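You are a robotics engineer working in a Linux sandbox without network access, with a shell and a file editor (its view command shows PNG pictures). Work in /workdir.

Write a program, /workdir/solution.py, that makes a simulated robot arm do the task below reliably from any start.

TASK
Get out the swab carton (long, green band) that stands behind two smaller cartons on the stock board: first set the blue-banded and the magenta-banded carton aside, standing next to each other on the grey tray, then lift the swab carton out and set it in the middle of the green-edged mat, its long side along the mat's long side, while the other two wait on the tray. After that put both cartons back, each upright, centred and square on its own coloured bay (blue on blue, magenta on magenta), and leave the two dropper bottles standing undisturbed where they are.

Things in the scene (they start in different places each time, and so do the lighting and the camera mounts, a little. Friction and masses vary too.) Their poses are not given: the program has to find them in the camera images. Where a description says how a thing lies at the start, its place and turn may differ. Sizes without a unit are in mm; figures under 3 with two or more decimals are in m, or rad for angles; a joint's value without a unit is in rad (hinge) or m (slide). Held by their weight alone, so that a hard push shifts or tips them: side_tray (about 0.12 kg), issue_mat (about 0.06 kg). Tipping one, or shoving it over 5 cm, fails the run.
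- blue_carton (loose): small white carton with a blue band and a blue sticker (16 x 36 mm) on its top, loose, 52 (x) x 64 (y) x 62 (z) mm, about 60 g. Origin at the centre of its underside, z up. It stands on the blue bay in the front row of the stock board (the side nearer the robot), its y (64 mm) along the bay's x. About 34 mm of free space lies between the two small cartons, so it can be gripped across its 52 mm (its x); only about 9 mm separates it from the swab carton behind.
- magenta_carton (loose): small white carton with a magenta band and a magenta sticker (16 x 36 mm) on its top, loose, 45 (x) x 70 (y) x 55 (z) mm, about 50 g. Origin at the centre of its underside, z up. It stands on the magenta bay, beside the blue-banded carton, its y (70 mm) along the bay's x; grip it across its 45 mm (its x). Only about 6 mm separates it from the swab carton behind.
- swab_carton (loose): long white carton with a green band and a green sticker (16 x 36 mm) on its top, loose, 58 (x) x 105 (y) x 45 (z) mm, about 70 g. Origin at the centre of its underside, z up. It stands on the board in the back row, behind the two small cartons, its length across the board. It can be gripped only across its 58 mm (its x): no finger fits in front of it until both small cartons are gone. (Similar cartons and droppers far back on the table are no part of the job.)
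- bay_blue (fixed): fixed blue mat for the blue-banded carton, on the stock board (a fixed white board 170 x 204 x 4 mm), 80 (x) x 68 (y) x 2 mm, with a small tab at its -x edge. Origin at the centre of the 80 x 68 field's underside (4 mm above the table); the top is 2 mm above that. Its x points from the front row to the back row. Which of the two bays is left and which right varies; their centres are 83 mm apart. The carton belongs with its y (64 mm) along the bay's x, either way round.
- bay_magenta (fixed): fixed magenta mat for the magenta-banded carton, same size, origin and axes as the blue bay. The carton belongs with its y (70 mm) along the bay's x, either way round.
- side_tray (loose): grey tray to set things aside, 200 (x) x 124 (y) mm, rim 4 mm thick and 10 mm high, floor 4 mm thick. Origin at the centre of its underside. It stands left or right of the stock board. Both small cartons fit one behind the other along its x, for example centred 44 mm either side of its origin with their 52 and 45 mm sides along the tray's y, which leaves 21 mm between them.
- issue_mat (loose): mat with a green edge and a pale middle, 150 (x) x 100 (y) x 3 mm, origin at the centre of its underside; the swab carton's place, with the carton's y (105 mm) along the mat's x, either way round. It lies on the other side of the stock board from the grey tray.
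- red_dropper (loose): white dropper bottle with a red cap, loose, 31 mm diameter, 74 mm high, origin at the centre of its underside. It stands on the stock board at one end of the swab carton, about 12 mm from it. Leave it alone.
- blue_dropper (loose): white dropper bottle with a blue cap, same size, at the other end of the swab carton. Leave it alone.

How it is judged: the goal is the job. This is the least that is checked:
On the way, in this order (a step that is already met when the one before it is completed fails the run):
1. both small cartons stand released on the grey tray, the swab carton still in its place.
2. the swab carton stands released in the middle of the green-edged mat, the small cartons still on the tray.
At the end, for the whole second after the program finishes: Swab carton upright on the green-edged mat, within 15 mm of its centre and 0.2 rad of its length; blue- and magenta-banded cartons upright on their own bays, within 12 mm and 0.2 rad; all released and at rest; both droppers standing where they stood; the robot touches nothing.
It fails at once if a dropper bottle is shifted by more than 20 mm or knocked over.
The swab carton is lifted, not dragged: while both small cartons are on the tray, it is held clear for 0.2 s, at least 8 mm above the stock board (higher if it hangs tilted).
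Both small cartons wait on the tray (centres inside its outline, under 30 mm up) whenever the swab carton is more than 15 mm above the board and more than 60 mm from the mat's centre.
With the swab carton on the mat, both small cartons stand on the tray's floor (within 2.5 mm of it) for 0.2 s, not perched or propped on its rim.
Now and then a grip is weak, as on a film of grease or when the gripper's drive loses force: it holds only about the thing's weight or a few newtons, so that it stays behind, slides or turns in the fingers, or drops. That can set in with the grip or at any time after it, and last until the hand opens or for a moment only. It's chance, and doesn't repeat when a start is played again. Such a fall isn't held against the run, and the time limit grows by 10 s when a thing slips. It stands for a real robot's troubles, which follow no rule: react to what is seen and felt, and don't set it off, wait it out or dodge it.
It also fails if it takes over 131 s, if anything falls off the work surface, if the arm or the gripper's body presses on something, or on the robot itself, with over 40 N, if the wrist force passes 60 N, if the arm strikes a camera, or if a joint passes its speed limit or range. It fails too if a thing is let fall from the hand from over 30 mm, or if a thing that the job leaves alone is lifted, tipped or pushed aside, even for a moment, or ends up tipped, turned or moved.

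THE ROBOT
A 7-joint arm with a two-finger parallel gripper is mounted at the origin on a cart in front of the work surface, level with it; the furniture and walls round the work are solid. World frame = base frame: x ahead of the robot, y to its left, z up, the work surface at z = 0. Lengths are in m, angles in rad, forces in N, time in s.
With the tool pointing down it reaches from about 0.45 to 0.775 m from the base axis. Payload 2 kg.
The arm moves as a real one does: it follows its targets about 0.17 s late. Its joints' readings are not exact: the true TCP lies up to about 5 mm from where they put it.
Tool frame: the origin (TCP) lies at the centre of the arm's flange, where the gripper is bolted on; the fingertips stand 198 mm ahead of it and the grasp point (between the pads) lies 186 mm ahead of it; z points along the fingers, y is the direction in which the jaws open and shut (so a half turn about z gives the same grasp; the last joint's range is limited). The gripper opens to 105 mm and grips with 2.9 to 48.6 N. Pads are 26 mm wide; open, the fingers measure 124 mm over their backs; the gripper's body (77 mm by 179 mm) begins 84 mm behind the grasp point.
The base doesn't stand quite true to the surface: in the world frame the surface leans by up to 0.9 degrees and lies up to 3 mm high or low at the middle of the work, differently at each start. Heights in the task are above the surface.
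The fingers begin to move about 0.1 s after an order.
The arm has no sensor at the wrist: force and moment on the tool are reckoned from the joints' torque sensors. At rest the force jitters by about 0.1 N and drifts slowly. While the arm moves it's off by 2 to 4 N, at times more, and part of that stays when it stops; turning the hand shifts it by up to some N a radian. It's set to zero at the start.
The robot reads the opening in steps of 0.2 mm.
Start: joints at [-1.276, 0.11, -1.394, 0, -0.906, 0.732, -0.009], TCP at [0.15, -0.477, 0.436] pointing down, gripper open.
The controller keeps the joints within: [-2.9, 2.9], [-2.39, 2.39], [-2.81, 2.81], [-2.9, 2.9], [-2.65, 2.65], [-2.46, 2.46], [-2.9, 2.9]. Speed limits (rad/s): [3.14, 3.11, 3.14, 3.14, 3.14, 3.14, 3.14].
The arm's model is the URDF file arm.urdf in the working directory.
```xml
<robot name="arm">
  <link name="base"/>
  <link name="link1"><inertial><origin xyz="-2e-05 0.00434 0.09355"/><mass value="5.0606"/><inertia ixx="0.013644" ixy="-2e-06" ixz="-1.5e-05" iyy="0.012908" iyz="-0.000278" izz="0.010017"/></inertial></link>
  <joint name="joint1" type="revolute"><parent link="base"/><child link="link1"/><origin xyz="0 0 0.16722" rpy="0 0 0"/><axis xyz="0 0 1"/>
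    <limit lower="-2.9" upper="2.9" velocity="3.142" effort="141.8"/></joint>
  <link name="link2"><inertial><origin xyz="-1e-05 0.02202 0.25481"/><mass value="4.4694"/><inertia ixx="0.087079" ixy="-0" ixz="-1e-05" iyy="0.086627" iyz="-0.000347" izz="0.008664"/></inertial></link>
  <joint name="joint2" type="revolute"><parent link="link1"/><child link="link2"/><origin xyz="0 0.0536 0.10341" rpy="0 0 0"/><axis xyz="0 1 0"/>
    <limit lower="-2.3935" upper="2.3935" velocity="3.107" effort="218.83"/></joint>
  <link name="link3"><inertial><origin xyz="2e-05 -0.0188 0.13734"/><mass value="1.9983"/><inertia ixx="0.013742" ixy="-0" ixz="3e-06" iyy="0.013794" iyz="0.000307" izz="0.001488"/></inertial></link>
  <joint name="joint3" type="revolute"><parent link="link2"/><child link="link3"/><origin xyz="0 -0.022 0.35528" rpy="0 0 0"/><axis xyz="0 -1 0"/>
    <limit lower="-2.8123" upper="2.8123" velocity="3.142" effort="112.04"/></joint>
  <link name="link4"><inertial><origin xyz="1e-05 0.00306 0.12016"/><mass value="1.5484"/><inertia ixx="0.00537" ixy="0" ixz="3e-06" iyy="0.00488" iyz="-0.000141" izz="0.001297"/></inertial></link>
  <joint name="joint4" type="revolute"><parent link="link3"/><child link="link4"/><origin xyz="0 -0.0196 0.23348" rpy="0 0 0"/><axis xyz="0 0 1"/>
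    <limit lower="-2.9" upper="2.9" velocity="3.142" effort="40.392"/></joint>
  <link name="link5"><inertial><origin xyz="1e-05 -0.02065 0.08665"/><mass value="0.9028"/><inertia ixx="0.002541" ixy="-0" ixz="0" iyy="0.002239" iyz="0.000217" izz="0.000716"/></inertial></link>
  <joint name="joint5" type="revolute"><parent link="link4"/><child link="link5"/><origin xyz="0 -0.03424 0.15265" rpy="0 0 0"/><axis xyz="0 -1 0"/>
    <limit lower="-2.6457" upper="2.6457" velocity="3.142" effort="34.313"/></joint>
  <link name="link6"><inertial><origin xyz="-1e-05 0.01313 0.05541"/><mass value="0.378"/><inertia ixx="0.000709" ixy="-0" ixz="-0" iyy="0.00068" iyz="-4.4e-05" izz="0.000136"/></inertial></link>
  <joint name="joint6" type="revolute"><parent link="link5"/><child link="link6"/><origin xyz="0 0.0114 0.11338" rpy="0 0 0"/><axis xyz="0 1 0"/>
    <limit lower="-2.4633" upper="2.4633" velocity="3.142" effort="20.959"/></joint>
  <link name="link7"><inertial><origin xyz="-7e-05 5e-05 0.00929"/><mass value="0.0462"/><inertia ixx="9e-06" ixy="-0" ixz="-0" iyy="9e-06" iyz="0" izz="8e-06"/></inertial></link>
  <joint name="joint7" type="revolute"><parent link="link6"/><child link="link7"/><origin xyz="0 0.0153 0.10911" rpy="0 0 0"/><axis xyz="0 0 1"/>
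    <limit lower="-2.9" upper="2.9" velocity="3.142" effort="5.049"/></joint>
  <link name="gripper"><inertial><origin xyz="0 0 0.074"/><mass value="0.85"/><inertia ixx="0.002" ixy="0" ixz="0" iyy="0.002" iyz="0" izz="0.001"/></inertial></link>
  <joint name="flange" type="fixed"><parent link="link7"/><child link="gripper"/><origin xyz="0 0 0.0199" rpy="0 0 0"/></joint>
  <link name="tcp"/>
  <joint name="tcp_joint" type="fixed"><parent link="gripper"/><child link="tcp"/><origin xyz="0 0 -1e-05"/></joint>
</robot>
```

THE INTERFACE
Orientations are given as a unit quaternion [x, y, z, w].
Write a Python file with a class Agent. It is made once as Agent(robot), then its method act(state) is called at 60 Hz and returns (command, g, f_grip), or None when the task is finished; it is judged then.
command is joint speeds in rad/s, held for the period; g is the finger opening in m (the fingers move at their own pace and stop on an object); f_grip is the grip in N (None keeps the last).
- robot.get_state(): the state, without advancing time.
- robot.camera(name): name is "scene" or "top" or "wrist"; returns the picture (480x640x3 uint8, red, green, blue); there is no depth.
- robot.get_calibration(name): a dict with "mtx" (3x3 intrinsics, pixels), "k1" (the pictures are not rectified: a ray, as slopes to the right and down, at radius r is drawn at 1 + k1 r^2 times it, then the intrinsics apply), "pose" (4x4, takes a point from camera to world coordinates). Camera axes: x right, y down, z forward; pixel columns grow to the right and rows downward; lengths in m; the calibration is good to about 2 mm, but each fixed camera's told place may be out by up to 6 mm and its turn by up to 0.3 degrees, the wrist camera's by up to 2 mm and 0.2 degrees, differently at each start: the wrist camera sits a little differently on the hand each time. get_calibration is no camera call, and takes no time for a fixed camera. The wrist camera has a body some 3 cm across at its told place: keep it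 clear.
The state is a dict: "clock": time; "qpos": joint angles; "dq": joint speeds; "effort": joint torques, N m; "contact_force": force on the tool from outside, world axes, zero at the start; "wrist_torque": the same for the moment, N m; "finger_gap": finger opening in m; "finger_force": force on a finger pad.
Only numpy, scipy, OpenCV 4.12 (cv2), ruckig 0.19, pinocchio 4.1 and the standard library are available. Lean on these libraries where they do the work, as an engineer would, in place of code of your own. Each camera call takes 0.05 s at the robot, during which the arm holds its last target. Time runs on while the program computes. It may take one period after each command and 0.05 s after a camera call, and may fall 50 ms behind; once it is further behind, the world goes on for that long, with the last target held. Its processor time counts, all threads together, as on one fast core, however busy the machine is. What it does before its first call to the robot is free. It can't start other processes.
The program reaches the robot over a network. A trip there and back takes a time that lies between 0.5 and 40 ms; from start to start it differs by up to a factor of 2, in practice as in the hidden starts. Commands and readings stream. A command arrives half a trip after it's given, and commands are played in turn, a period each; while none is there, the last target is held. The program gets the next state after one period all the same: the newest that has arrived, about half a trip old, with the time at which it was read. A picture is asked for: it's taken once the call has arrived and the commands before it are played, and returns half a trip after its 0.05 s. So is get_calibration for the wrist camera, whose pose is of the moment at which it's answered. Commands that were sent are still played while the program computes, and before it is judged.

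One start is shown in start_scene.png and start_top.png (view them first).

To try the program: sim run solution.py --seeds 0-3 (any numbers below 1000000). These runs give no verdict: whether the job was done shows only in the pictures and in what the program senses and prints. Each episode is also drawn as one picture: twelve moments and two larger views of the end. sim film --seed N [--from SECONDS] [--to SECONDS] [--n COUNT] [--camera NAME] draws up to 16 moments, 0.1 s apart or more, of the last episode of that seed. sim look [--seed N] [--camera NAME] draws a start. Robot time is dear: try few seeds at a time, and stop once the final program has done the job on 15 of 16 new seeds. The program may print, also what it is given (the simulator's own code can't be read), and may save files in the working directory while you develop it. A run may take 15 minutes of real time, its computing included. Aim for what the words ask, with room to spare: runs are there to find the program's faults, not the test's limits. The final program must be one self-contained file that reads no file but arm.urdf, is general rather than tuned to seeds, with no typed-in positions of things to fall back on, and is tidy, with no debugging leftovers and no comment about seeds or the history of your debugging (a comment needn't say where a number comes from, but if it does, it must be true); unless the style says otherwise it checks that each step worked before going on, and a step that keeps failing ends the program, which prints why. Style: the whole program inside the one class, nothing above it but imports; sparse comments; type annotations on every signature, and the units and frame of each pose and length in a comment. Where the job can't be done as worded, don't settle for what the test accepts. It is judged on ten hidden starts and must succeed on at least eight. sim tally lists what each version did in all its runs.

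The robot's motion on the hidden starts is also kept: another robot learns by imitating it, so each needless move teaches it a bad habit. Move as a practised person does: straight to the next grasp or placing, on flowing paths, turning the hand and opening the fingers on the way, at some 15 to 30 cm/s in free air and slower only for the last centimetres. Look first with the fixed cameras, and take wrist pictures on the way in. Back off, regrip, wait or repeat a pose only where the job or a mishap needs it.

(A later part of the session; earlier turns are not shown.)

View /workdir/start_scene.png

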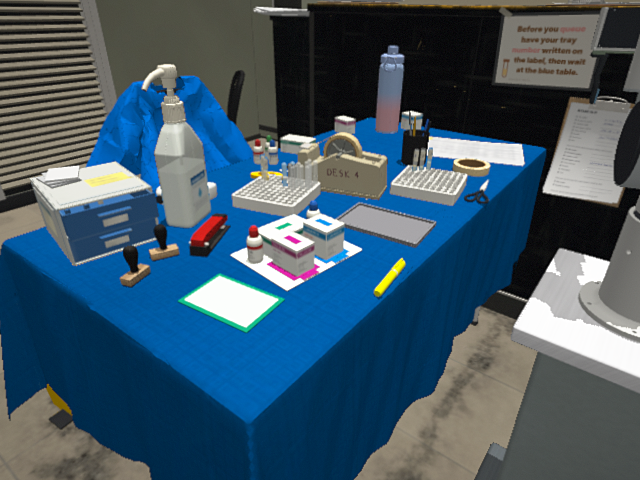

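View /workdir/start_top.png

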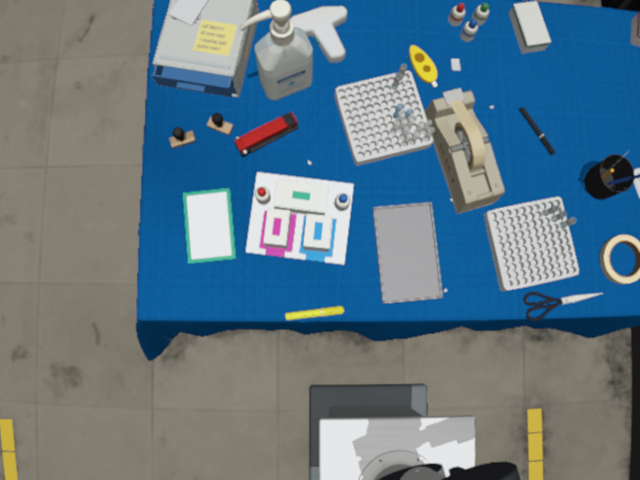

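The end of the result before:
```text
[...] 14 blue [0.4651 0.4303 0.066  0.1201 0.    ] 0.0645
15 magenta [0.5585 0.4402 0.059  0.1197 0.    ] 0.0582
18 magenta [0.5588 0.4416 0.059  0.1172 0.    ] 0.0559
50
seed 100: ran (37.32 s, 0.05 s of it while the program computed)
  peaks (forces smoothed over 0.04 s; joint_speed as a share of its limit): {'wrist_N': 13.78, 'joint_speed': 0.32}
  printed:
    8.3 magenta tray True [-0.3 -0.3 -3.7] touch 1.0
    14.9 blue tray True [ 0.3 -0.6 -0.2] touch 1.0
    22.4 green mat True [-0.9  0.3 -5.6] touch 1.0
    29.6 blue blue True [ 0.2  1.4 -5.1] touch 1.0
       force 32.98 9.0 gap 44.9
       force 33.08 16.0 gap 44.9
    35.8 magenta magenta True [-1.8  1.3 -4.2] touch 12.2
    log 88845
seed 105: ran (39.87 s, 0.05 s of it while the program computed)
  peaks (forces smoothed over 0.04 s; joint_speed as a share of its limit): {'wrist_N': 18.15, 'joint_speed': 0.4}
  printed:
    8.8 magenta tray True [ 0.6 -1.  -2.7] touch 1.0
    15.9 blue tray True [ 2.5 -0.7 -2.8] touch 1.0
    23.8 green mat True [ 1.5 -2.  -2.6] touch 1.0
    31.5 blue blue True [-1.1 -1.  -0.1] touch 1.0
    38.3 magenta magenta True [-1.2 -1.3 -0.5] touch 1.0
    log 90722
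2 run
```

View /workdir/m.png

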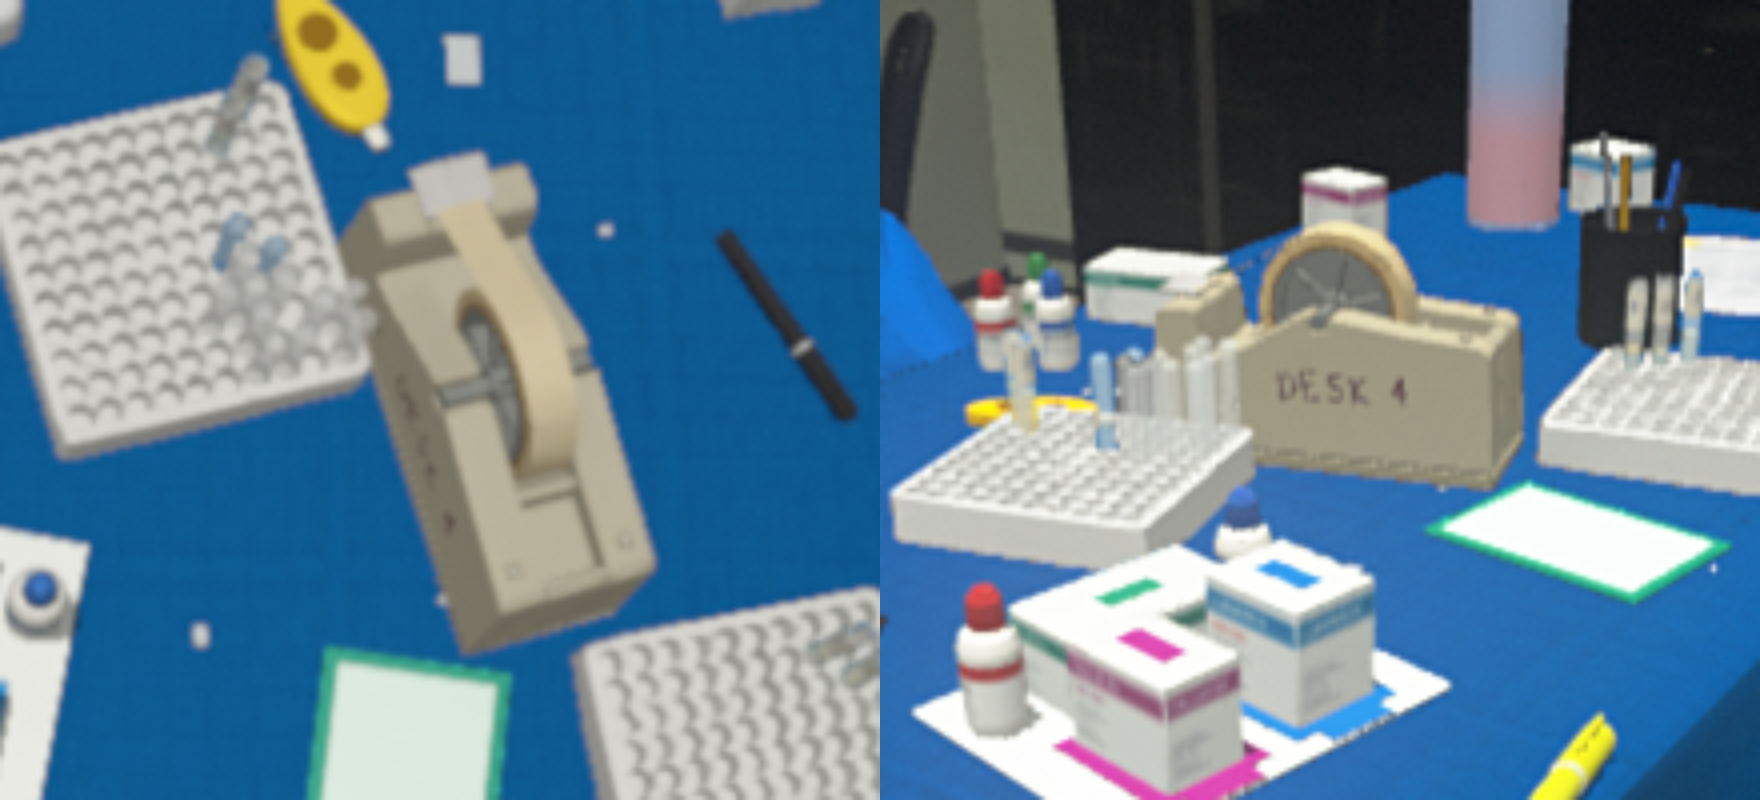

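```bash
cd /workdir; python3 - <<'E'
import pickle,numpy as np
from solution import Agent
D=pickle.load(open('data/p_106301635.pkl','rb'))
for n,t,s in(('corner',(465,213),(372.5,167.5)),('roll',(472,143),(336,137)),('foot',(457,223),(374,201)),('tube',(429,136),(306,166))):
    r=[(np.linalg.norm((p:=Agent.back_project(D['top'][1],np.array([[t]]),z))-Agent.back_project(D['scene'][1],np.array([[s]]),z)),*p[0]) for z in np.arange(-.02,.2,.002)]
    print(n,np.round(min(r),3))
E
python3 l.py 88845 | grep -v look| sed -n '4,14p;$p'; python3 l.py 88845 | tail -8;  python3 l.py 90722 | grep -v look| sed -n '4,14p'; python3 l.py 88845 32.9 33.2 1;  python3 l.py 88845 9.2 10.9 4
```

```text
corner [ 0.011  0.578 -0.13   0.09 ]
roll [ 0.024  0.705 -0.138  0.144]
foot [ 0.012  0.574 -0.133  0.002]
tube [ 0.016  0.738 -0.065  0.084]
2.91   carton blue None
2.91   carton magenta None
2.91   carton green [0.5976 0.1745 0.049  1.3804 0.    ]
3.38   carton blue [ 0.5367  0.2288  0.0611 -0.168  -0.    ]
3.38   carton magenta [ 0.5211  0.1467  0.0543 -0.1911 -0.    ]
3.38   carton green [0.598  0.1752 0.042  1.379  0.    ]
3.38   carton magenta [ 0.5212  0.1472  0.0541 -0.1915 -0.    ]
4.35   sag -0.009999999999999978
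4.35 route 0.037 [ 5.  8.  8. 12. 19. 15. 15. 21. 22. 40. 59. 80.]
6.00   place tray [ 0.0032 -0.0019  0.0035  0.0019  0.    ]
6.00   sag -0.009999999999999978
35.77 stands magenta magenta True [-0.0018  0.0013  0.     -0.0042 -0.0015]
32.16 look 19 wrist 0.05
32.16   sag -0.008999999999999977
32.16 route 0.028 [84. 56. 31. 30. 25. 26. 27. 26. 25. 24. 25. 25.]
33.90 look 20 wrist 0.058
33.90   place magenta [-0.002  -0.0005 -0.003   0.0084  0.    ]
33.90   sag -0.0004999999999999692
35.77 look 21 wrist 0.05
35.77 stands magenta magenta True [-0.0018  0.0013  0.     -0.0042 -0.0015]
3.10   carton blue [ 0.4769  0.0989  0.068  -0.1346 -0.    ]
3.10   carton magenta [ 0.4902  0.1828  0.061  -0.1566 -0.    ]
3.10   carton green [0.5513 0.1307 0.049  1.4204 0.    ]
3.58   carton blue [ 0.4745  0.0981  0.0648 -0.1238 -0.    ]
3.58   carton magenta [ 0.4887  0.1833  0.0582 -0.1552 -0.    ]
3.58   carton green [0.5516 0.1308 0.0462 1.4225 0.    ]
3.58   carton magenta [ 0.4887  0.1833  0.0582 -0.1546 -0.    ]
4.54   sag -0.0064999999999999745
4.54 route 0.035 [  6.   9.  20.  31.  43.  53.  81. 107. 129. 149. 164. 176.]
6.43   place tray [-0.0008 -0.0015  0.0018  0.0102  0.    ]
6.43   sag -0.0064999999999999745
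32.908 [571.4 -17.7  82.5] [597.9 -32.4  85.3] [4.4 2.4 0.7] g 33 44.9 16.0 cpu 0
32.925 [568.7 -15.7  82.5] [596.1 -31.5  85.5] [3.2 2.5 0.6] g 33 44.9 16.0 cpu 0
32.942 [566.1 -13.6  82.5] [594.  -30.4  85.6] [3.2 2.4 0.8] g 33 44.9 16.0 cpu 0
32.958 [563.5 -11.6  82.6] [591.5 -29.2  85.5] [2.2 1.7 0.7] g 33 44.9 16.0 cpu 0
32.975 [560.9  -9.5  82.6] [589.1 -28.   85.4] [2.5 2.3 0.4] g 33 44.9 9.0 cpu 0
32.992 [558.4  -7.3  82.6] [586.6 -26.6  85.3] [2.4 2.1 0.9] g 33 45.0 5.9 cpu 0
33.008 [555.9  -5.2  82.6] [584.1 -25.1  85.2] [2.8 2.2 0.8] g 33 45.0 4.8 cpu 0
33.025 [553.4  -3.   82.6] [581.7 -23.5  85.2] [3.  1.7 0.9] g 33 45.0 4.3 cpu 0
33.042 [550.9  -0.7  82.6] [579.3 -21.9  85.2] [2.9 2.2 0.6] g 33 45.0 4.1 cpu 0
33.058 [548.6   1.6  82.7] [576.8 -20.1  85.2] [3.  2.2 0.3] g 33 45.0 4.0 cpu 0
33.075 [546.2   3.9  82.7] [574.3 -18.3  85.2] [ 2.8  2.3 -0. ] g 33 44.9 16.0 cpu 0
33.092 [543.9   6.3  82.7] [571.8 -16.5  85.3] [2.9 2.8 0. ] g 33 44.9 16.0 cpu 0
33.108 [541.6   8.7  82.7] [569.3 -14.5  85.3] [2.5 2.9 0.2] g 33 44.9 16.0 cpu 0
33.125 [539.4  11.1  82.7] [566.8 -12.5  85.4] [ 3.2  2.8 -0.3] g 33 44.9 16.0 cpu 0
33.142 [537.3  13.6  82.8] [564.3 -10.5  85.5] [ 3.4  3.  -0.3] g 33 44.9 16.0 cpu 0
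33.158 [535.1  16.2  82.8] [561.8  -8.4  85.6] [ 3.   2.8 -0.1] g 33 44.9 16.0 cpu 1
33.175 [533.1  18.7  82.8] [559.4  -6.2  85.7] [ 2.7  2.2 -1.1] g 33 44.9 16.0 cpu 0
33.192 [531.1  21.3  82.8] [557.   -4.   85.8] [ 2.7  2.1 -0.6] g 33 44.9 16.0 cpu 0
9.200 [523.6 141.6 105.1] [532.8  90.  104.7] [2.6 0.8 1.8] g 74 73.9 0.0 cpu 0
9.267 [519.6 159.5 105.1] [528.9 107.8 104.7] [2.9 1.3 1.4] g 74 73.9 0.0 cpu 0
9.333 [515.6 177.4 105.1] [524.9 125.7 104.7] [2.1 0.4 0.3] g 74 73.9 0.0 cpu 1
9.400 [511.8 194.4 105.1] [520.4 143.3 104.6] [ 3.1  0.9 -0.1] g 74 73.9 0.0 cpu 0
9.467 [508.6 208.8 105.1] [515.4 160.8 104.7] [2.2 0.8 0.1] g 74 73.9 0.0 cpu 0
9.533 [506.2 219.9 105.1] [511.6 177.9 105. ] [2.  1.2 0.1] g 74 73.9 0.0 cpu 0
9.600 [504.6 227.5 104.8] [508.8 193.8 105.3] [2.2 1.5 0.4] g 74 73.9 0.0 cpu 0
9.667 [504.7 231.6 103. ] [506.5 207.1 105.5] [1.4 0.8 0. ] g 74 73.9 0.0 cpu 0
9.733 [507.  232.6  98.4] [504.7 217.1 105.3] [2.  1.9 0.8] g 74 73.9 0.0 cpu 0
9.858 [511.2 231.9  90.9] [503.4 226.6 101.6] [1.  1.9 1.5] g 74 73.9 0.0 cpu 0
9.925 [515.9 230.6  81.9] [505.5 228.5  97.9] [0.1 2.3 2.3] g 74 73.9 0.0 cpu 0
9.992 [520.7 229.4  72.7] [508.6 229.9  93.7] [-0.1  2.   2.8] g 74 73.9 0.0 cpu 0
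10.058 [525.9 228.5  63.5] [512.5 231.6  87.3] [0.6 1.7 2. ] g 74 73.9 0.0 cpu 0
10.125 [530.6 227.7  55.3] [516.6 232.1  78.9] [0.2 2.1 1.6] g 74 73.9 0.0 cpu 0
10.192 [533.9 227.2  49.5] [521.3 231.3  69.6] [0.6 2.4 0.5] g 74 73.9 0.0 cpu 0
10.258 [535.4 226.9  46.8] [526.  229.9  60.7] [0.1 2.1 1. ] g 74 73.9 0.0 cpu 0
10.325 [535.8 226.9  46.1] [530.  228.5  53.4] [0.7 3.6 1.7] g 74 73.9 0.0 cpu 0
10.392 [535.8 226.9  46.1] [532.7 227.5  48.8] [-0.2  3.4  1.7] g 40 73.9 0.0 cpu 0
10.458 [535.8 226.9  46.1] [534.3 227.1  46.9] [-0.1  2.9  2.1] g 40 73.9 0.0 cpu 0
10.525 [535.8 226.9  46.1] [535.4 227.1  46.7] [-0.   2.9  2.1] g 40 70.2 0.0 cpu 0
10.592 [535.8 226.9  46.1] [536.  227.2  47. ] [-0.1  2.7  2.1] g 40 60.6 0.0 cpu 0
10.658 [535.8 226.9  46.1] [536.2 227.3  47.1] [0.6 2.9 1.6] g 40 51.9 16.0 cpu 0
10.775 [535.8 226.9  46.1] [536.2 227.3  47.1] [-0.3  2.7  2.2] g 40 51.9 16.0 cpu 0
10.842 [535.8 226.9  47.1] [536.2 227.3  47.1] [-0.2  2.6  2.2] g 40 51.9 16.0 cpu 0
```

```bash
cd /workdir; python3 - <<'E'
s=open('solution.py').read()
def R(a,b):
    global s
    assert s.count(a)==1,(a,s.count(a)); s=s.replace(a,b)
R('''            if pose is None:
                continue
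            rgb''','''            if pose is None or abs(pose[2] - height) > 0.18 * (eye[2] - height):
                continue
            rgb''')
R('''for name, pose in seen.items() if pose is not None]''','''for name, pose in seen.items()
                  if pose is not None and self.apart(pose, self.cartons[name]) < 0.028]''')
R('''                forces.append(force)
''','''                forces.append(force)
            if high and self.state["finger_force"] < self.GRIP / 2:
                # The carton may be sliding out, and the fingers must not come down hard on it.
                self.time -= 0.7 * self.PERIOD
''')
R("(-0.06, 0.0, 0.14)):","(-0.03, 0.0, 0.14)):  # m, hand frame")
R('''        distance, turn = (0.010''','''        print(f"{name} carton: {np.hypot(*error[:2]) * 1000:.0f} mm and {abs(error[3]):.2f} rad from its place ({place})")
        distance, turn = (0.010''')
R("# The redundant wrist joint stays at its starting angle.","# Joint 6 is redundant and keeps its starting angle.")
R('''        self.posture = np.array(self.state["qpos"])
        self.joints = self.posture.copy()
''','''        self.joints = np.array(self.state["qpos"])  # commanded angles, rad
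''')
open('solution.py','w').write(s)
import pickle,numpy as np
from solution import Agent
D=pickle.load(open('data/p_106301635.pkl','rb'))
class Rb:
    def get_state(s): return D['st']
    def get_calibration(s,n): return D[n][1]
np.set_printoptions(precision=2,suppress=True)
for g in ([.64,.5,.04,0,0],[.64,.5,.12,0,0],[.66,.52,.09,0,0],[.58,.5,.25,0,0],[.37,0,.11,0,0],[.40,-.05,.04,0,0],[.62,.1,.03,1.8,0],[.55,.28,.03,-1.8,0]):
    a=Agent(Rb());s0=a.origin
    for p in a.bezier(np.array([s0,[.55,-.2,.2,0,0],g]),200): a.joints=a.solve_joints(p)
    print(g,a.joints,np.abs(a.pose_of(a.hand_frame(a.joints))-g).max().round(4))
E
python3 t3.py | grep -c "|"; awk 'length>120' solution.py; cat solution.py
```

```text
[0.64, 0.5, 0.04, 0, 0] [ 0.66  1.71  0.7  -0.   -1.41  0.73  0.66] 0.0466
[0.64, 0.5, 0.12, 0, 0] [ 0.66  0.86 -1.02 -0.   -0.53  0.73  0.66] 0.1365
[0.66, 0.52, 0.09, 0, 0] [ 0.66  1.36  0.13  0.   -1.18  0.73  0.66] 0.0423
[0.58, 0.5, 0.25, 0, 0] [ 0.71  1.62  1.06  0.   -1.85  0.73  0.71] 0.0985
[0.37, 0, 0.11, 0, 0] [-0.01 -0.22 -2.07  0.   -0.56  0.73 -0.01] 0.0
[0.4, -0.05, 0.04, 0, 0] [-0.14 -0.03 -2.11  0.   -0.34  0.73 -0.14] 0.0
[0.62, 0.1, 0.03, 1.8, 0] [ 0.15  0.57 -1.37  0.   -0.47  0.73 -1.65] 0.0
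[0.55, 0.28, 0.03, -1.8, 0] [ 0.46  0.54 -1.41 -0.   -0.45  0.73  2.26] 0.0
50
            self.cartons = {name: self.find_carton(view, name, self.BOARD_TOP + self.PLACES.get(name, [0.0])[-1] + size[2])
        print(f"{name} carton: {np.hypot(*error[:2]) * 1000:.0f} mm and {abs(error[3]):.2f} rad from its place ({place})")
from collections import deque
from collections.abc import Callable, Generator
from itertools import product
from typing import Any

import cv2
import numpy as np
import pinocchio as pin
from ruckig import InputParameter, Ruckig, Trajectory
from scipy.interpolate import BPoly, CubicHermiteSpline
from scipy.optimize import least_squares


class Agent:
    """Sets two cartons aside, issues the swab carton behind them and puts the two back."""

    # Lengths are in m, angles in rad, forces in N, times in s.
    # A pose is [x, y, z, yaw, pitch] in the world frame; a frame is its 4x4 matrix.
    # A thing's pose is the centre of its top face, x along its long side, z up.
    # The hand's pose is the grasp point, y along the jaws, z up, the camera on the +x side.
    Steps = Generator[None, None, Any]

    class Failure(Exception):
        pass

    PERIOD = 1 / 60
    # Length, width, height [m] in each thing's own frame.
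    CARTONS = {"blue": (0.064, 0.052, 0.062), "magenta": (0.070, 0.045, 0.055), "green": (0.105, 0.058, 0.045)}
    STICKER = (0.036, 0.016)
    PLACES = {"blue": (0.080, 0.068, 0.002), "magenta": (0.080, 0.068, 0.002),
              "tray": (0.200, 0.124, 0.010), "mat": (0.150, 0.100, 0.003)}
    DROPPER = (0.031, 0.031, 0.074)
    BOARD_TOP = 0.004  # m above the table
    TRAY_FLOOR = 0.004  # m above the table
    TRAY_SLOT = 0.046  # m from the tray's centre along its x

    # OpenCV hue ranges, and RGB weights whose sum falls on leaving a shape.
    HUES = {"blue": (94, 116), "magenta": (140, 172), "green": (64, 92)}
    CONTRAST = {"blue": (-1, 0, 1), "magenta": (1, -1, 0), "green": (-1, 1, 0), "mat": (0, 1, -1), "tray": (1, 0, -1)}

    GRASP_POINT = 0.186  # m ahead of the flange, tool frame
    FINGER = (0.026, 0.010)  # m along the hand's x and y
    FINGERTIP = 0.012  # m below the grasp point
    GRASP_DEPTH = 0.015  # m from a carton's top down to the grasp point
    JAW_ROOM = {"blue": 0.022, "magenta": 0.022, "green": 0.030}  # m of opening beyond a carton's width
    CARRY_LIFT = 0.045  # m between a carried carton and its support
    HEADROOM = 0.022  # m kept above the tallest thing on the board
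    STAND_OFF = 0.034  # m along the hand's -x, so that the gripper's body hides no sticker
    CLEAR_ROWS = 275  # rows of the wrist picture above the gripper
    INNER_REACH = 0.45  # m from the base axis
    SPEED = 0.28  # m/s, empty hand
    CARRY_SPEED = 0.20  # m/s
    GRIP = 16.0  # N
    TOUCH = 4.5  # N
    PICTURE_AGE = 0.056  # s from the exposure to the first state after it
    TRIES = 5
    UP = np.array([0.0, 0.0, 1.0, 0.0, 0.0])

    def __init__(self, robot: Any) -> None:
        cv2.setNumThreads(1)
        self.robot = robot
        self.model = pin.buildModelFromUrdf("arm.urdf")
        self.data = self.model.createData()
        self.tcp = self.model.getFrameId("tcp")
        self.tool = np.diag([-1.0, 1.0, -1.0, 1.0])  # hand frame <-> tool frame, m
        self.tool[2, 3] = self.GRASP_POINT
        self.state = robot.get_state()
        self.history = deque([self.state], maxlen=60)
        self.joints = np.array(self.state["qpos"])  # commanded angles, rad
        self.calibration = {name: robot.get_calibration(name) for name in ("top", "wrist")}
        hand = self.hand_frame(self.joints)
        self.mount = np.linalg.inv(hand) @ self.calibration["wrist"]["pose"]  # camera in the hand frame, m
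        self.origin = self.pose_of(hand)  # hand pose to which the running strokes are added
        self.strokes: list[tuple[float, float, Callable[[float], np.ndarray]]] = []
        self.time = 0.0
        self.opening = float(self.state["finger_gap"])  # m
        self.cartons: dict[str, np.ndarray] = {}  # world poses
        self.places: dict[str, np.ndarray] = {}  # world poses
        self.registered = False
        self.droppers: list[np.ndarray] = []  # world poses
        self.steps = self.job()

    def act(self, state: dict) -> tuple[np.ndarray, float, float] | None:
        self.observe(state)
        try:
            next(self.steps)
        except StopIteration:
            return None
        except self.Failure as failure:
            print(f"Stopped: {failure}")
            return None
        self.time += self.PERIOD
        speeds = (self.solve_joints(self.target(self.time)) - self.joints) / self.PERIOD
        speeds /= max(1.0, np.max(np.abs(speeds) / (0.75 * self.model.velocityLimit)))
        self.joints = self.joints + speeds * self.PERIOD
        return speeds, self.opening, self.GRIP

    def observe(self, state: dict) -> None:
        if state["clock"] > self.state["clock"]:
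            self.state = state
            self.history.append(state)

    # ---- The job: generators that yield once per control period ----

    def job(self) -> Steps:
        self.survey()
        near, far = sorted(("blue", "magenta"), key=lambda name: self.apart(self.cartons[name], self.places["tray"]))
        yield from self.transfer(near, "tray", self.TRAY_SLOT)
        yield from self.transfer(far, "tray", -self.TRAY_SLOT)
        yield from self.transfer("green", "mat")
        yield from self.transfer(far, far)
        yield from self.transfer(near, near)
        yield from self.follow()

    def survey(self) -> None:
        for _ in range(self.TRIES):
            view = self.look("top")
            self.cartons = {name: self.find_carton(view, name, self.BOARD_TOP + self.PLACES.get(name, [0.0])[-1] + size[2])
                            for name, size in self.CARTONS.items()}
            self.places = {"tray": self.find_flat(view, self.plain_grey_mask(view), "tray"),
                           "mat": self.find_flat(view, self.hue_mask(view, "green"), "mat")}
            missing = [name for name, pose in (self.cartons | self.places).items() if pose is None]
            if not missing:
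                break
        else:
            raise self.Failure(f"not found in the top view: {', '.join(missing)}")
        self.droppers = [self.find_dropper(view, end) for end in (-1, 1)]
        for name in ("blue", "magenta"):
            self.places[name] = self.cartons[name] - self.UP * self.CARTONS[name][2]

    def register(self, view: dict, play: float) -> None:
        """Shifts what the top camera found onto what the wrist camera sees, by up to `play` [m] in height."""
        seen = {name: self.find_carton(view, name, pose[2], play) for name, pose in self.cartons.items()}
        shifts = [pose[:3] - self.cartons[name][:3] for name, pose in seen.items()
                  if pose is not None and self.apart(pose, self.cartons[name]) < 0.028]
        if shifts:
            for pose in [*self.cartons.values(), *self.places.values(), *self.droppers]:
                pose[:3] += np.median(shifts, axis=0)

    def refine_place(self, view: dict, place: str) -> None:
        """Updates a place's world pose, its height too unless the carried carton hides a side."""
        known = self.places[place]
        for free in ((0, 1, 2, 3), (0, 1, 3)):
            pose = self.fit(view, known, self.PLACES[place], place, 0.009, free)
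            if pose is not None and abs(pose[2] - known[2]) < 0.012:
                self.places[place] = self.at_height(pose, (pose[2] + known[2]) / 2)
                return

    def goal(self, name: str, place: str, slot: float) -> np.ndarray:
        """World pose of a carton standing on a place, `slot` [m] along the place's x."""
        sunk = self.PLACES["tray"][2] - self.TRAY_FLOOR if place == "tray" else 0.0
        return self.shifted(self.places[place], (slot, 0.0, self.CARTONS[name][2] - sunk))

    def stands_on(self, name: str, place: str, slot: float) -> bool:
        goal = self.goal(name, place, slot)
        error = self.facing(self.cartons[name], goal[3]) - goal
        print(f"{name} carton: {np.hypot(*error[:2]) * 1000:.0f} mm and {abs(error[3]):.2f} rad from its place ({place})")
        distance, turn = (0.010, 0.12) if place == "tray" else (0.008, 0.10)  # m, rad
        return np.hypot(*error[:2]) < distance and abs(error[3]) < turn

    def transfer(self, name: str, place: str, slot: float = 0.0) -> Steps:
        for _ in range(self.TRIES):
            if self.finger_room(name) < 0.006:
                raise self.Failure(f"there is no room for a finger beside the {name} carton")
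            try:
                yield from self.reach(name, self.goal(name, place, slot))
                yield from self.grip(name)
                seat = self.band_depth(self.look("wrist"), name)
                yield from self.carry(name, self.goal(name, place, slot))
                yield from self.lower(name, place, slot, seat)
                yield from self.release(name)
            except self.Failure as failure:
                print(f"{name} carton: {failure}")
                yield from self.relocate(name)
            if self.stands_on(name, place, slot):
                return
        raise self.Failure(f"the {name} carton is not in its place ({place}) after {self.TRIES} tries")

    def hover(self, pose: np.ndarray) -> np.ndarray:
        """World hand pose clear of everything on the board, from which the wrist camera sees a world pose."""
        height = self.droppers[0][2] + self.HEADROOM + self.FINGERTIP
        return self.at_height(self.shifted(pose, (-self.STAND_OFF, 0.0, 0.0)), height)

    def reach(self, name: str, goal: np.ndarray) -> Steps:
        """Brings the open fingers round a carton that is bound for the world pose `goal`."""
        start = self.target()
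        # Of the two ways round, take the one that suits the goal and has the camera in the lead.
        heading = np.angle((self.cartons[name] - start)[:2] @ [1, 1j])
        self.cartons[name] = self.facing(self.cartons[name], goal[3] + 0.7 * np.sin(heading - goal[3]))
        above = self.hover(self.cartons[name])
        # The path bows round the base and keeps its height until late.
        bow = self.at_height((start + above) / 2, start[2])
        if self.apart(start, above) > 0.3:
            bow[:2] *= max(1.0, 2 * self.INNER_REACH / np.linalg.norm(bow[:2]) - 1)
        self.move([bow, above], overlap=np.inf)
        self.open_for(name)
        if not self.registered:
            yield from self.follow(0.45)
            self.register(self.look("wrist"), 0.0)
            self.move([self.hover(self.cartons[name])], overlap=np.inf)
        arrival = self.time + self.time_left()
        self.move([self.cartons[name] - self.UP * self.GRASP_DEPTH], 0.16, overlap=0.25)
        # The hand is slowest, and the picture sharpest, where the path turns downward.
        yield from self.wait(lambda: self.time > arrival - 0.03, np.inf)
        view = self.look("wrist")
        if not self.registered:
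            self.register(view, 0.007)
            self.registered = True
        seen = self.find_carton(view, name, self.cartons[name][2])
        if seen is None or self.apart(seen, self.cartons[name]) > 0.010:
            raise self.Failure("not seen under the hand")
        self.cartons[name] = self.facing(seen, above[3])
        self.move([self.cartons[name] - self.UP * self.GRASP_DEPTH], overlap=np.inf)
        yield from self.follow()

    def open_for(self, name: str) -> None:
        self.opening = self.CARTONS[name][1] + np.clip(self.finger_room(name), 0.008, self.JAW_ROOM[name])

    def holds(self, name: str) -> bool:
        return abs(self.state["finger_gap"] - self.CARTONS[name][1]) < 0.004

    def grip(self, name: str) -> Steps:
        self.opening = self.CARTONS[name][1] - 0.012

        def closed() -> bool:
            return self.holds(name) and abs(self.history[-4]["finger_gap"] - self.state["finger_gap"]) < 0.0005

        if not (yield from self.wait(closed, 1.2)):
            raise self.Failure("the fingers did not close on it")

    def carry(self, name: str, goal: np.ndarray) -> Steps:
        """Lifts the gripped carton and takes it nearly over the world pose `goal`."""
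        lift = self.UP * (self.CARRY_LIFT - self.GRASP_DEPTH)
        route = self.plan_route(name, self.cartons[name] + lift, goal + lift)
        self.move([route[0]])
        self.move(list(route[1:]), self.CARRY_SPEED, overlap=0.22)
        while self.time_left() > 0.28:
            yield from self.track_load(name)

    def track_load(self, name: str) -> Steps:
        if self.state["finger_gap"] < self.CARTONS[name][1] - 0.002:
            raise self.Failure("it slipped out of the fingers")
        self.cartons[name] = self.hand_pose() + self.UP * self.GRASP_DEPTH
        yield

    def lower(self, name: str, place: str, slot: float, seat: float) -> Steps:
        """Lowers the carton until its support is felt; `seat` [m] is its band's depth when gripped."""
        view = self.look("wrist")
        self.refine_place(view, place)
        down = self.goal(name, place, slot) - self.UP * self.GRASP_DEPTH
        slid = min(abs(self.band_depth(view, name) - seat), 0.028)  # m
        slow = down + self.UP * (0.008 + slid)
        self.move([self.at_height(down, self.target()[2])], overlap=np.inf)
        self.move([slow], 0.06, overlap=0.28)
        self.move([down - self.UP * 0.018], 0.016, overlap=0.15)
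        forces = deque(maxlen=7)  # N, world z, while still in the air
        while self.time_left() > 0:
            force = self.state["contact_force"][2]
            rise = force - np.median(forces) if forces else 0.0
            high = self.hand_pose()[2] > slow[2] + 0.003
            if rise > (2 if high else 1) * self.TOUCH:
                self.origin, self.strokes = self.target(self.time), []
                self.move([self.at_height(self.origin, self.hand_pose()[2] - 0.001)])
                if abs(self.target()[2] - down[2]) < 0.009 - slid:
                    self.places[place][2] += self.target()[2] - down[2]
                self.cartons[name][2] = self.goal(name, place, slot)[2]
                return
            if high or not forces:
                forces.append(force)
            if high and self.state["finger_force"] < self.GRIP / 2:
                # The carton may be sliding out, and the fingers must not come down hard on it.
                self.time -= 0.7 * self.PERIOD
< truncated lines 284-341 >
...d's front
        shapes = product((0.0, 0.15, 0.33), bows, (0.67, 0.85, 1.0), bows)
        routes = np.array([[start, start + a * (end - start) + out * front,
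                            start + b * (end - start) + back * front, end] for a, out, b, back in shapes])
        routes[:, 1:3, 3] = start[3], end[3]
        paths = self.bezier(routes.swapaxes(0, 1), 50)
        room = self.clearance(name, paths)
        steps = np.linalg.norm(np.diff(paths[..., :2], axis=0), axis=2)
        # The room asked for grows from what there is at either end to 22 mm.
        wanted = np.minimum(room[0] + 0.1 * self.apart(paths, start), room[-1] + 0.1 * self.apart(paths, end))
        lack = (np.minimum(wanted, 0.022) - room).clip(0).max(axis=0)
        best = np.argmin(steps.sum(axis=0) + 30 * lack)
        if room[:, best].min() < min(room[0, best], room[-1, best], 0.006) - 0.002:
            routes[best, :, 2] += self.DROPPER[2] + self.HEADROOM - self.CARRY_LIFT
        return routes[best]

    # ---- Geometry and kinematics ----

    @staticmethod
    def frame_of(pose: np.ndarray) -> np.ndarray:
        return pin.SE3(pin.rpy.rpyToMatrix(0.0, pose[4], pose[3]), pose[:3]).homogeneous

    @staticmethod
    def pose_of(frame: np.ndarray) -> np.ndarray:
        _, pitch, yaw = pin.rpy.matrixToRpy(frame[:3, :3])
        return np.array([*frame[:3, 3], yaw, pitch])

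    @staticmethod
    def facing(pose: np.ndarray, yaw: float) -> np.ndarray:
        """The pose or its half turn, whichever is nearer to the yaw."""
        turns = round((yaw - pose[3]) / np.pi)
        return np.array([*pose[:3], pose[3] + turns * np.pi, pose[4] * (-1) ** turns])

    @staticmethod
    def at_height(pose: np.ndarray, height: float) -> np.ndarray:
        return np.array([*pose[:2], height, *pose[3:]])

    @staticmethod
    def apart(poses: np.ndarray, other: np.ndarray) -> np.ndarray:
        """Level distance [m] between poses."""
        return np.linalg.norm((poses - other)[..., :2], axis=-1)

    def shifted(self, pose: np.ndarray, offset: tuple[float, float, float]) -> np.ndarray:
        """The pose moved by an offset [m] in its own frame."""
        return pose + [*self.frame_of(pose)[:3, :3] @ offset, 0.0, 0.0]

    @staticmethod
    def outline(size: tuple, count: int, span: float) -> tuple[np.ndarray, np.ndarray]:
        """Points [m] on a share of each side of a rectangle and their normals, in its own frame."""
        normals = np.repeat([[1.0, 0, 0], [0, 1, 0], [-1, 0, 0], [0, -1, 0]], count, axis=0)
        along = np.tile(np.linspace(-span, span, count), 4)[:, None] * normals[:, [1, 0, 2]]
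        return (normals + along) * [size[0] / 2, size[1] / 2, 0.0], normals

    def hand_frame(self, joints: np.ndarray) -> np.ndarray:
        pin.framesForwardKinematics(self.model, self.data, joints)
        return self.data.oMf[self.tcp].homogeneous @ self.tool

    def hand_pose(self) -> np.ndarray:
        """The hand's measured world pose."""
        return self.pose_of(self.hand_frame(self.state["qpos"]))

    def solve_joints(self, pose: np.ndarray) -> np.ndarray:
        goal = pin.SE3(self.frame_of(pose) @ self.tool)
        joints = self.joints.copy()
        # Joint 6 is redundant and keeps its starting angle.
        free = [0, 1, 2, 3, 4, 6]
        for _ in range(3):
            pin.framesForwardKinematics(self.model, self.data, joints)
            error = pin.log(self.data.oMf[self.tcp].actInv(goal)).vector
            jacobian = pin.computeFrameJacobian(self.model, self.data, joints, self.tcp)[:, free]
            joints[free] += np.linalg.solve(jacobian.T @ jacobian + 1e-5 * np.eye(6), jacobian.T @ error)
        return np.clip(joints, self.model.lowerPositionLimit + 0.05, self.model.upperPositionLimit - 0.05)

    # ---- Motion: the hand's target is a sum of overlapping jerk-limited strokes ----

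    def target(self, time: float = np.inf) -> np.ndarray:
        """The hand's commanded world pose at a time, by default once all strokes are over."""
        return self.origin + sum(offset(min(max(time, start), end) - start) for start, end, offset in self.strokes)

    def time_left(self) -> float:
        return max([end - self.time for _, end, _ in self.strokes] + [0.0])

    @staticmethod
    def bezier(controls: np.ndarray, count: int) -> np.ndarray:
        return BPoly(controls[:, None], [0.0, 1.0])(np.linspace(0.0, 1.0, count))

    def move(self, poses: list[np.ndarray], speed: float = SPEED, overlap: float = 0.0) -> None:
        """Queues a Bezier stroke over world poses, starting `overlap` before the earlier ones end."""
        while self.strokes and self.strokes[0][1] <= self.time:
            start, end, offset = self.strokes.pop(0)
            self.origin = self.origin + offset(end - start)
        path = self.bezier(np.array([self.target(), *poses]) - self.target(), 400)
        metric = [1.0, 1.0, 1.0, 0.16, 0.25]  # m of path per m or rad
        arc = np.r_[0.0, np.cumsum(np.linalg.norm(np.diff(path, axis=0) * metric, axis=1) + 1e-9)]
        limits, profile = InputParameter(1), Trajectory(1)
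        limits.target_position = [arc[-1]]
        limits.max_velocity, limits.max_acceleration, limits.max_jerk = [speed], [0.8], [6.0]
        Ruckig(1).calculate(limits, profile)

        def offset_at(time: float) -> np.ndarray:
            done = profile.at_time(time)[0][0]
            return np.array([np.interp(done, arc, column) for column in path.T])

        start = self.time + max(self.time_left() - overlap, 0.0)
        self.strokes.append((start, start + profile.duration, offset_at))

    def follow(self, early: float = 0.0) -> Steps:
        while self.time_left() > early:
            yield

    def brake(self) -> Steps:
        """Slows to rest along the path, sinking no further, and drops the rest of it."""
        floor = self.hand_pose()[2]  # m, world z
        for slowed in np.linspace(0.0, 1.0, 15):
            self.time -= slowed * self.PERIOD
            self.origin[2] += np.clip(floor - self.target(self.time + self.PERIOD)[2], 0.0, 0.004)
            yield
        self.origin, self.strokes = self.target(self.time), []

    def wait(self, condition: Callable[[], bool], timeout: float) -> Steps:
        deadline = self.time + timeout
        while not condition():
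            if self.time > deadline:
                return False
            yield
        return True

    # ---- Vision ----

    def look(self, camera: str) -> dict:
        """A picture with its calibration; "pose" is the camera's world frame [m] at the exposure."""
        view = dict(self.calibration[camera], name=camera, image=self.robot.camera(camera))
        self.observe(self.robot.get_state())
        if camera == "wrist":
            track = CubicHermiteSpline(*([state[key] for state in self.history] for key in ("clock", "qpos", "dq")))
            view["pose"] = self.hand_frame(track(self.state["clock"] - self.PICTURE_AGE)) @ self.mount
            view["image"] = view["image"][:self.CLEAR_ROWS]
        return view

    @staticmethod
    def project(view: dict, points: np.ndarray) -> np.ndarray:
        """Pixels of world points [m]."""
        local = (points.reshape(-1, 3) - view["pose"][:3, 3]) @ view["pose"][:3, :3]
        pixels, _ = cv2.projectPoints(local, np.zeros(3), np.zeros(3), view["mtx"], np.array([view["k1"], 0, 0, 0]))
        return pixels.reshape(*points.shape[:-1], 2)

    @staticmethod
    def back_project(view: dict, pixels: np.ndarray, height: float) -> np.ndarray:
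        """World points [m] of pixels on the level plane at a world height [m]."""
        slopes = cv2.undistortPoints(pixels.astype(float), view["mtx"], np.array([view["k1"], 0, 0, 0]))[:, 0]
        rays = np.c_[slopes, np.ones(len(slopes))] @ view["pose"][:3, :3].T
        return view["pose"][:3, 3] + rays * (height - view["pose"][2, 3]) / rays[:, 2:]

    def colours(self, view: dict, points: np.ndarray) -> np.ndarray:
        """RGB seen at a grid of world points [m]; NaN outside the picture."""
        pixels = self.project(view, points).astype(np.float32)
        rgb = cv2.remap(view["image"], pixels, None, cv2.INTER_LINEAR).astype(float)
        rgb[np.any((pixels < 0) | (pixels > np.array(view["image"].shape[1::-1]) - 1), axis=-1)] = np.nan
        return rgb

    def hue_mask(self, view: dict, colour: str) -> np.ndarray:
        low, high = self.HUES[colour]
        return cv2.inRange(cv2.cvtColor(view["image"], cv2.COLOR_RGB2HSV), (low, 60, 35), (high, 255, 255))

    @staticmethod
    def plain_grey_mask(view: dict) -> np.ndarray:
        smooth = cv2.GaussianBlur(view["image"], (3, 3), 0)
        grey = cv2.inRange(cv2.cvtColor(smooth, cv2.COLOR_RGB2HSV), (0, 0, 60), (180, 70, 255))
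        texture = cv2.morphologyEx(smooth, cv2.MORPH_GRADIENT, np.ones((3, 3)))
        return cv2.morphologyEx(grey & cv2.inRange(texture, (0, 0, 0), (30, 30, 30)), cv2.MORPH_OPEN, np.ones((7, 7)))

    def rectangles(self, view: dict, mask: np.ndarray, size: tuple, height: float, slack: float) -> list[np.ndarray]:
        """Rough world poses of the blobs within reach that have a size [m] at a world height [m], best first."""
        found = []
        contours, tree = cv2.findContours(mask, cv2.RETR_CCOMP, cv2.CHAIN_APPROX_SIMPLE)
        for index, contour in enumerate(contours):
            if tree[0, index, 3] >= 0 or cv2.contourArea(contour) < 40:
                continue
            points = self.back_project(view, contour, height)[:, :2].astype(np.float32)
            centre, sides, degrees = cv2.minAreaRect(points)
            misfit = np.abs(np.sort(sides)[::-1] / size[:2] - 1).max()
            if misfit < slack and cv2.contourArea(points) > 0.7 * np.prod(sides) and 0.35 < np.hypot(*centre) < 0.82:
                yaw = np.radians(degrees + 90 * (sides[1] > sides[0]))
                found.append((misfit, self.facing(np.array([*centre, height, yaw, 0.0]), 0.0)))
        return [pose for _, pose in sorted(found, key=lambda entry: entry[0])]

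    def fit(self, view: dict, pose: np.ndarray, size: tuple, kind: str, search: float,
            free: tuple = (0, 1, 3)) -> np.ndarray | None:
        """Fits the free entries of a rectangle's world pose to colour edges within `search` [m] of its outline."""
        points, normals = self.outline(size, 14, 0.8)
        frame, eye = self.frame_of(pose), view["pose"][:3, 3]
        offsets = np.linspace(-search, search, 41)
        scans = (points[:, None] + normals[:, None] * offsets[:, None]) @ frame[:3, :3].T + frame[:3, 3]
        rgb = self.colours(view, scans)
        visible = np.isfinite(rgb).all(axis=(1, 2))
        # Dividing by the local brightness keeps the edges of the arm's shadow out of wrist pictures.
        brightness = rgb.sum(axis=2) + 10 if view["name"] == "wrist" else 400
        drops = np.nan_to_num(-np.diff(rgb @ self.CONTRAST[kind] / brightness)).clip(0)
        peaks = cv2.GaussianBlur(drops, (15, 1), 0).argmax(axis=1)
        drops *= np.abs(np.arange(drops.shape[1]) - peaks[:, None]) <= 8
        strength = drops.sum(axis=1)
        seen = visible & (strength > 0.06)
        if seen.sum() < 12:
            return None
        middles = (scans[:, 1:] + scans[:, :-1]) / 2
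        rays = np.einsum("ij,ijk->ik", drops, middles)[seen] / strength[seen, None] - eye
        fitted = pose.copy()

        def misses(values: np.ndarray) -> np.ndarray:
            """Distances of the edges from the outline, in pixels."""
            fitted[list(free)] = values
            turn = self.frame_of(fitted)[:3, :3]
            source, directions = (eye - fitted[:3]) @ turn, rays @ turn
            hits = source - directions * source[2] / directions[:, 2:]
            return np.sum((hits - points[seen]) * normals[seen], axis=1) * view["mtx"][0, 0] / np.linalg.norm(source)

        rough = least_squares(misses, pose[list(free)], loss="soft_l1", x_scale="jac", max_nfev=12)
        result = least_squares(misses, rough.x, loss="cauchy", x_scale="jac", max_nfev=8)
        good = seen.copy()
        good[seen] = np.abs(misses(result.x)) < 2.0
        sides = good.reshape(4, -1).sum(axis=1) >= 3
        pinned = sides[::2].any() and sides[1::2].any() and sides.sum() >= len(free) - 1
        return fitted if pinned and good.sum() >= 0.5 * visible.sum() else None

    def find_carton(self, view: dict, name: str, height: float, play: float = 0.0) -> np.ndarray | None:
        """World pose of a carton from its sticker, whose world height is known to within `play` [m]."""
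        surround, _ = self.outline(tuple(np.add(self.STICKER, 0.014)), 6, 0.8)
        eye = view["pose"][:3, 3]
        for rough in self.rectangles(view, self.hue_mask(view, name), self.STICKER, height, 0.4):
            pose = self.fit(view, rough, self.STICKER, name, 0.007, (0, 1, 2, 3))
            if pose is None or abs(pose[2] - height) > 0.18 * (eye[2] - height):
                continue
            rgb = self.colours(view, surround[None] @ self.frame_of(pose)[:3, :3].T + pose[:3])[0]
            if np.mean(rgb.min(axis=1) < 0.65 * rgb.max(axis=1)) < 0.15:
                level = np.clip(pose[2], height - play, height + play)
                pose[:3] = eye + (pose[:3] - eye) * (level - eye[2]) / (pose[2] - eye[2])
                return pose
        return None

    def band_depth(self, view: dict, name: str) -> float:
        """How far [m] below the grasp point the band on the gripped carton's end seems to begin."""
        depths = np.arange(-0.018, 0.045, 0.0005) - self.GRASP_DEPTH
        line = np.array([[[self.CARTONS[name][0] / 2, 0.0, -depth] for depth in depths]])  # m, hand frame
        rgb = self.colours(dict(view, pose=self.mount), line)[0]
        return float(np.min(depths[rgb @ self.CONTRAST[name] > 0.05 * rgb.sum(axis=1)], initial=depths[-1]))

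    def find_flat(self, view: dict, mask: np.ndarray, place: str) -> np.ndarray | None:
        size = self.PLACES[place]
        for rough in self.rectangles(view, mask, size, size[2], 0.2):
            pose = self.fit(view, rough, size, place, 0.012)
            if pose is not None:
                return pose
        return None

    def find_dropper(self, view: dict, end: int) -> np.ndarray:
        """World pose of the coloured cap on a pale shoulder that stands beyond one end of the swab carton."""
        length, _, height = self.CARTONS["green"]
        beyond = length / 2 + 0.012 + self.DROPPER[0] / 2  # m along the swab carton
        expected = self.shifted(self.cartons["green"], (end * beyond, 0.0, self.DROPPER[2] - height))
        grid = np.mgrid[-35:36, -35:36, -5:-4].reshape(3, 71, 71).T * 0.001 + expected[:3]
        chroma = np.ptp(np.nan_to_num(self.colours(view, grid)), axis=2)
        spot = (cv2.GaussianBlur(chroma, None, 4) - cv2.GaussianBlur(chroma, None, 7))[20:-20, 25:-25]
        centre = grid[20:-20, 25:-25][np.unravel_index(spot.argmax(), spot.shape)]
        return np.array([*centre[:2], *expected[2:]])
```

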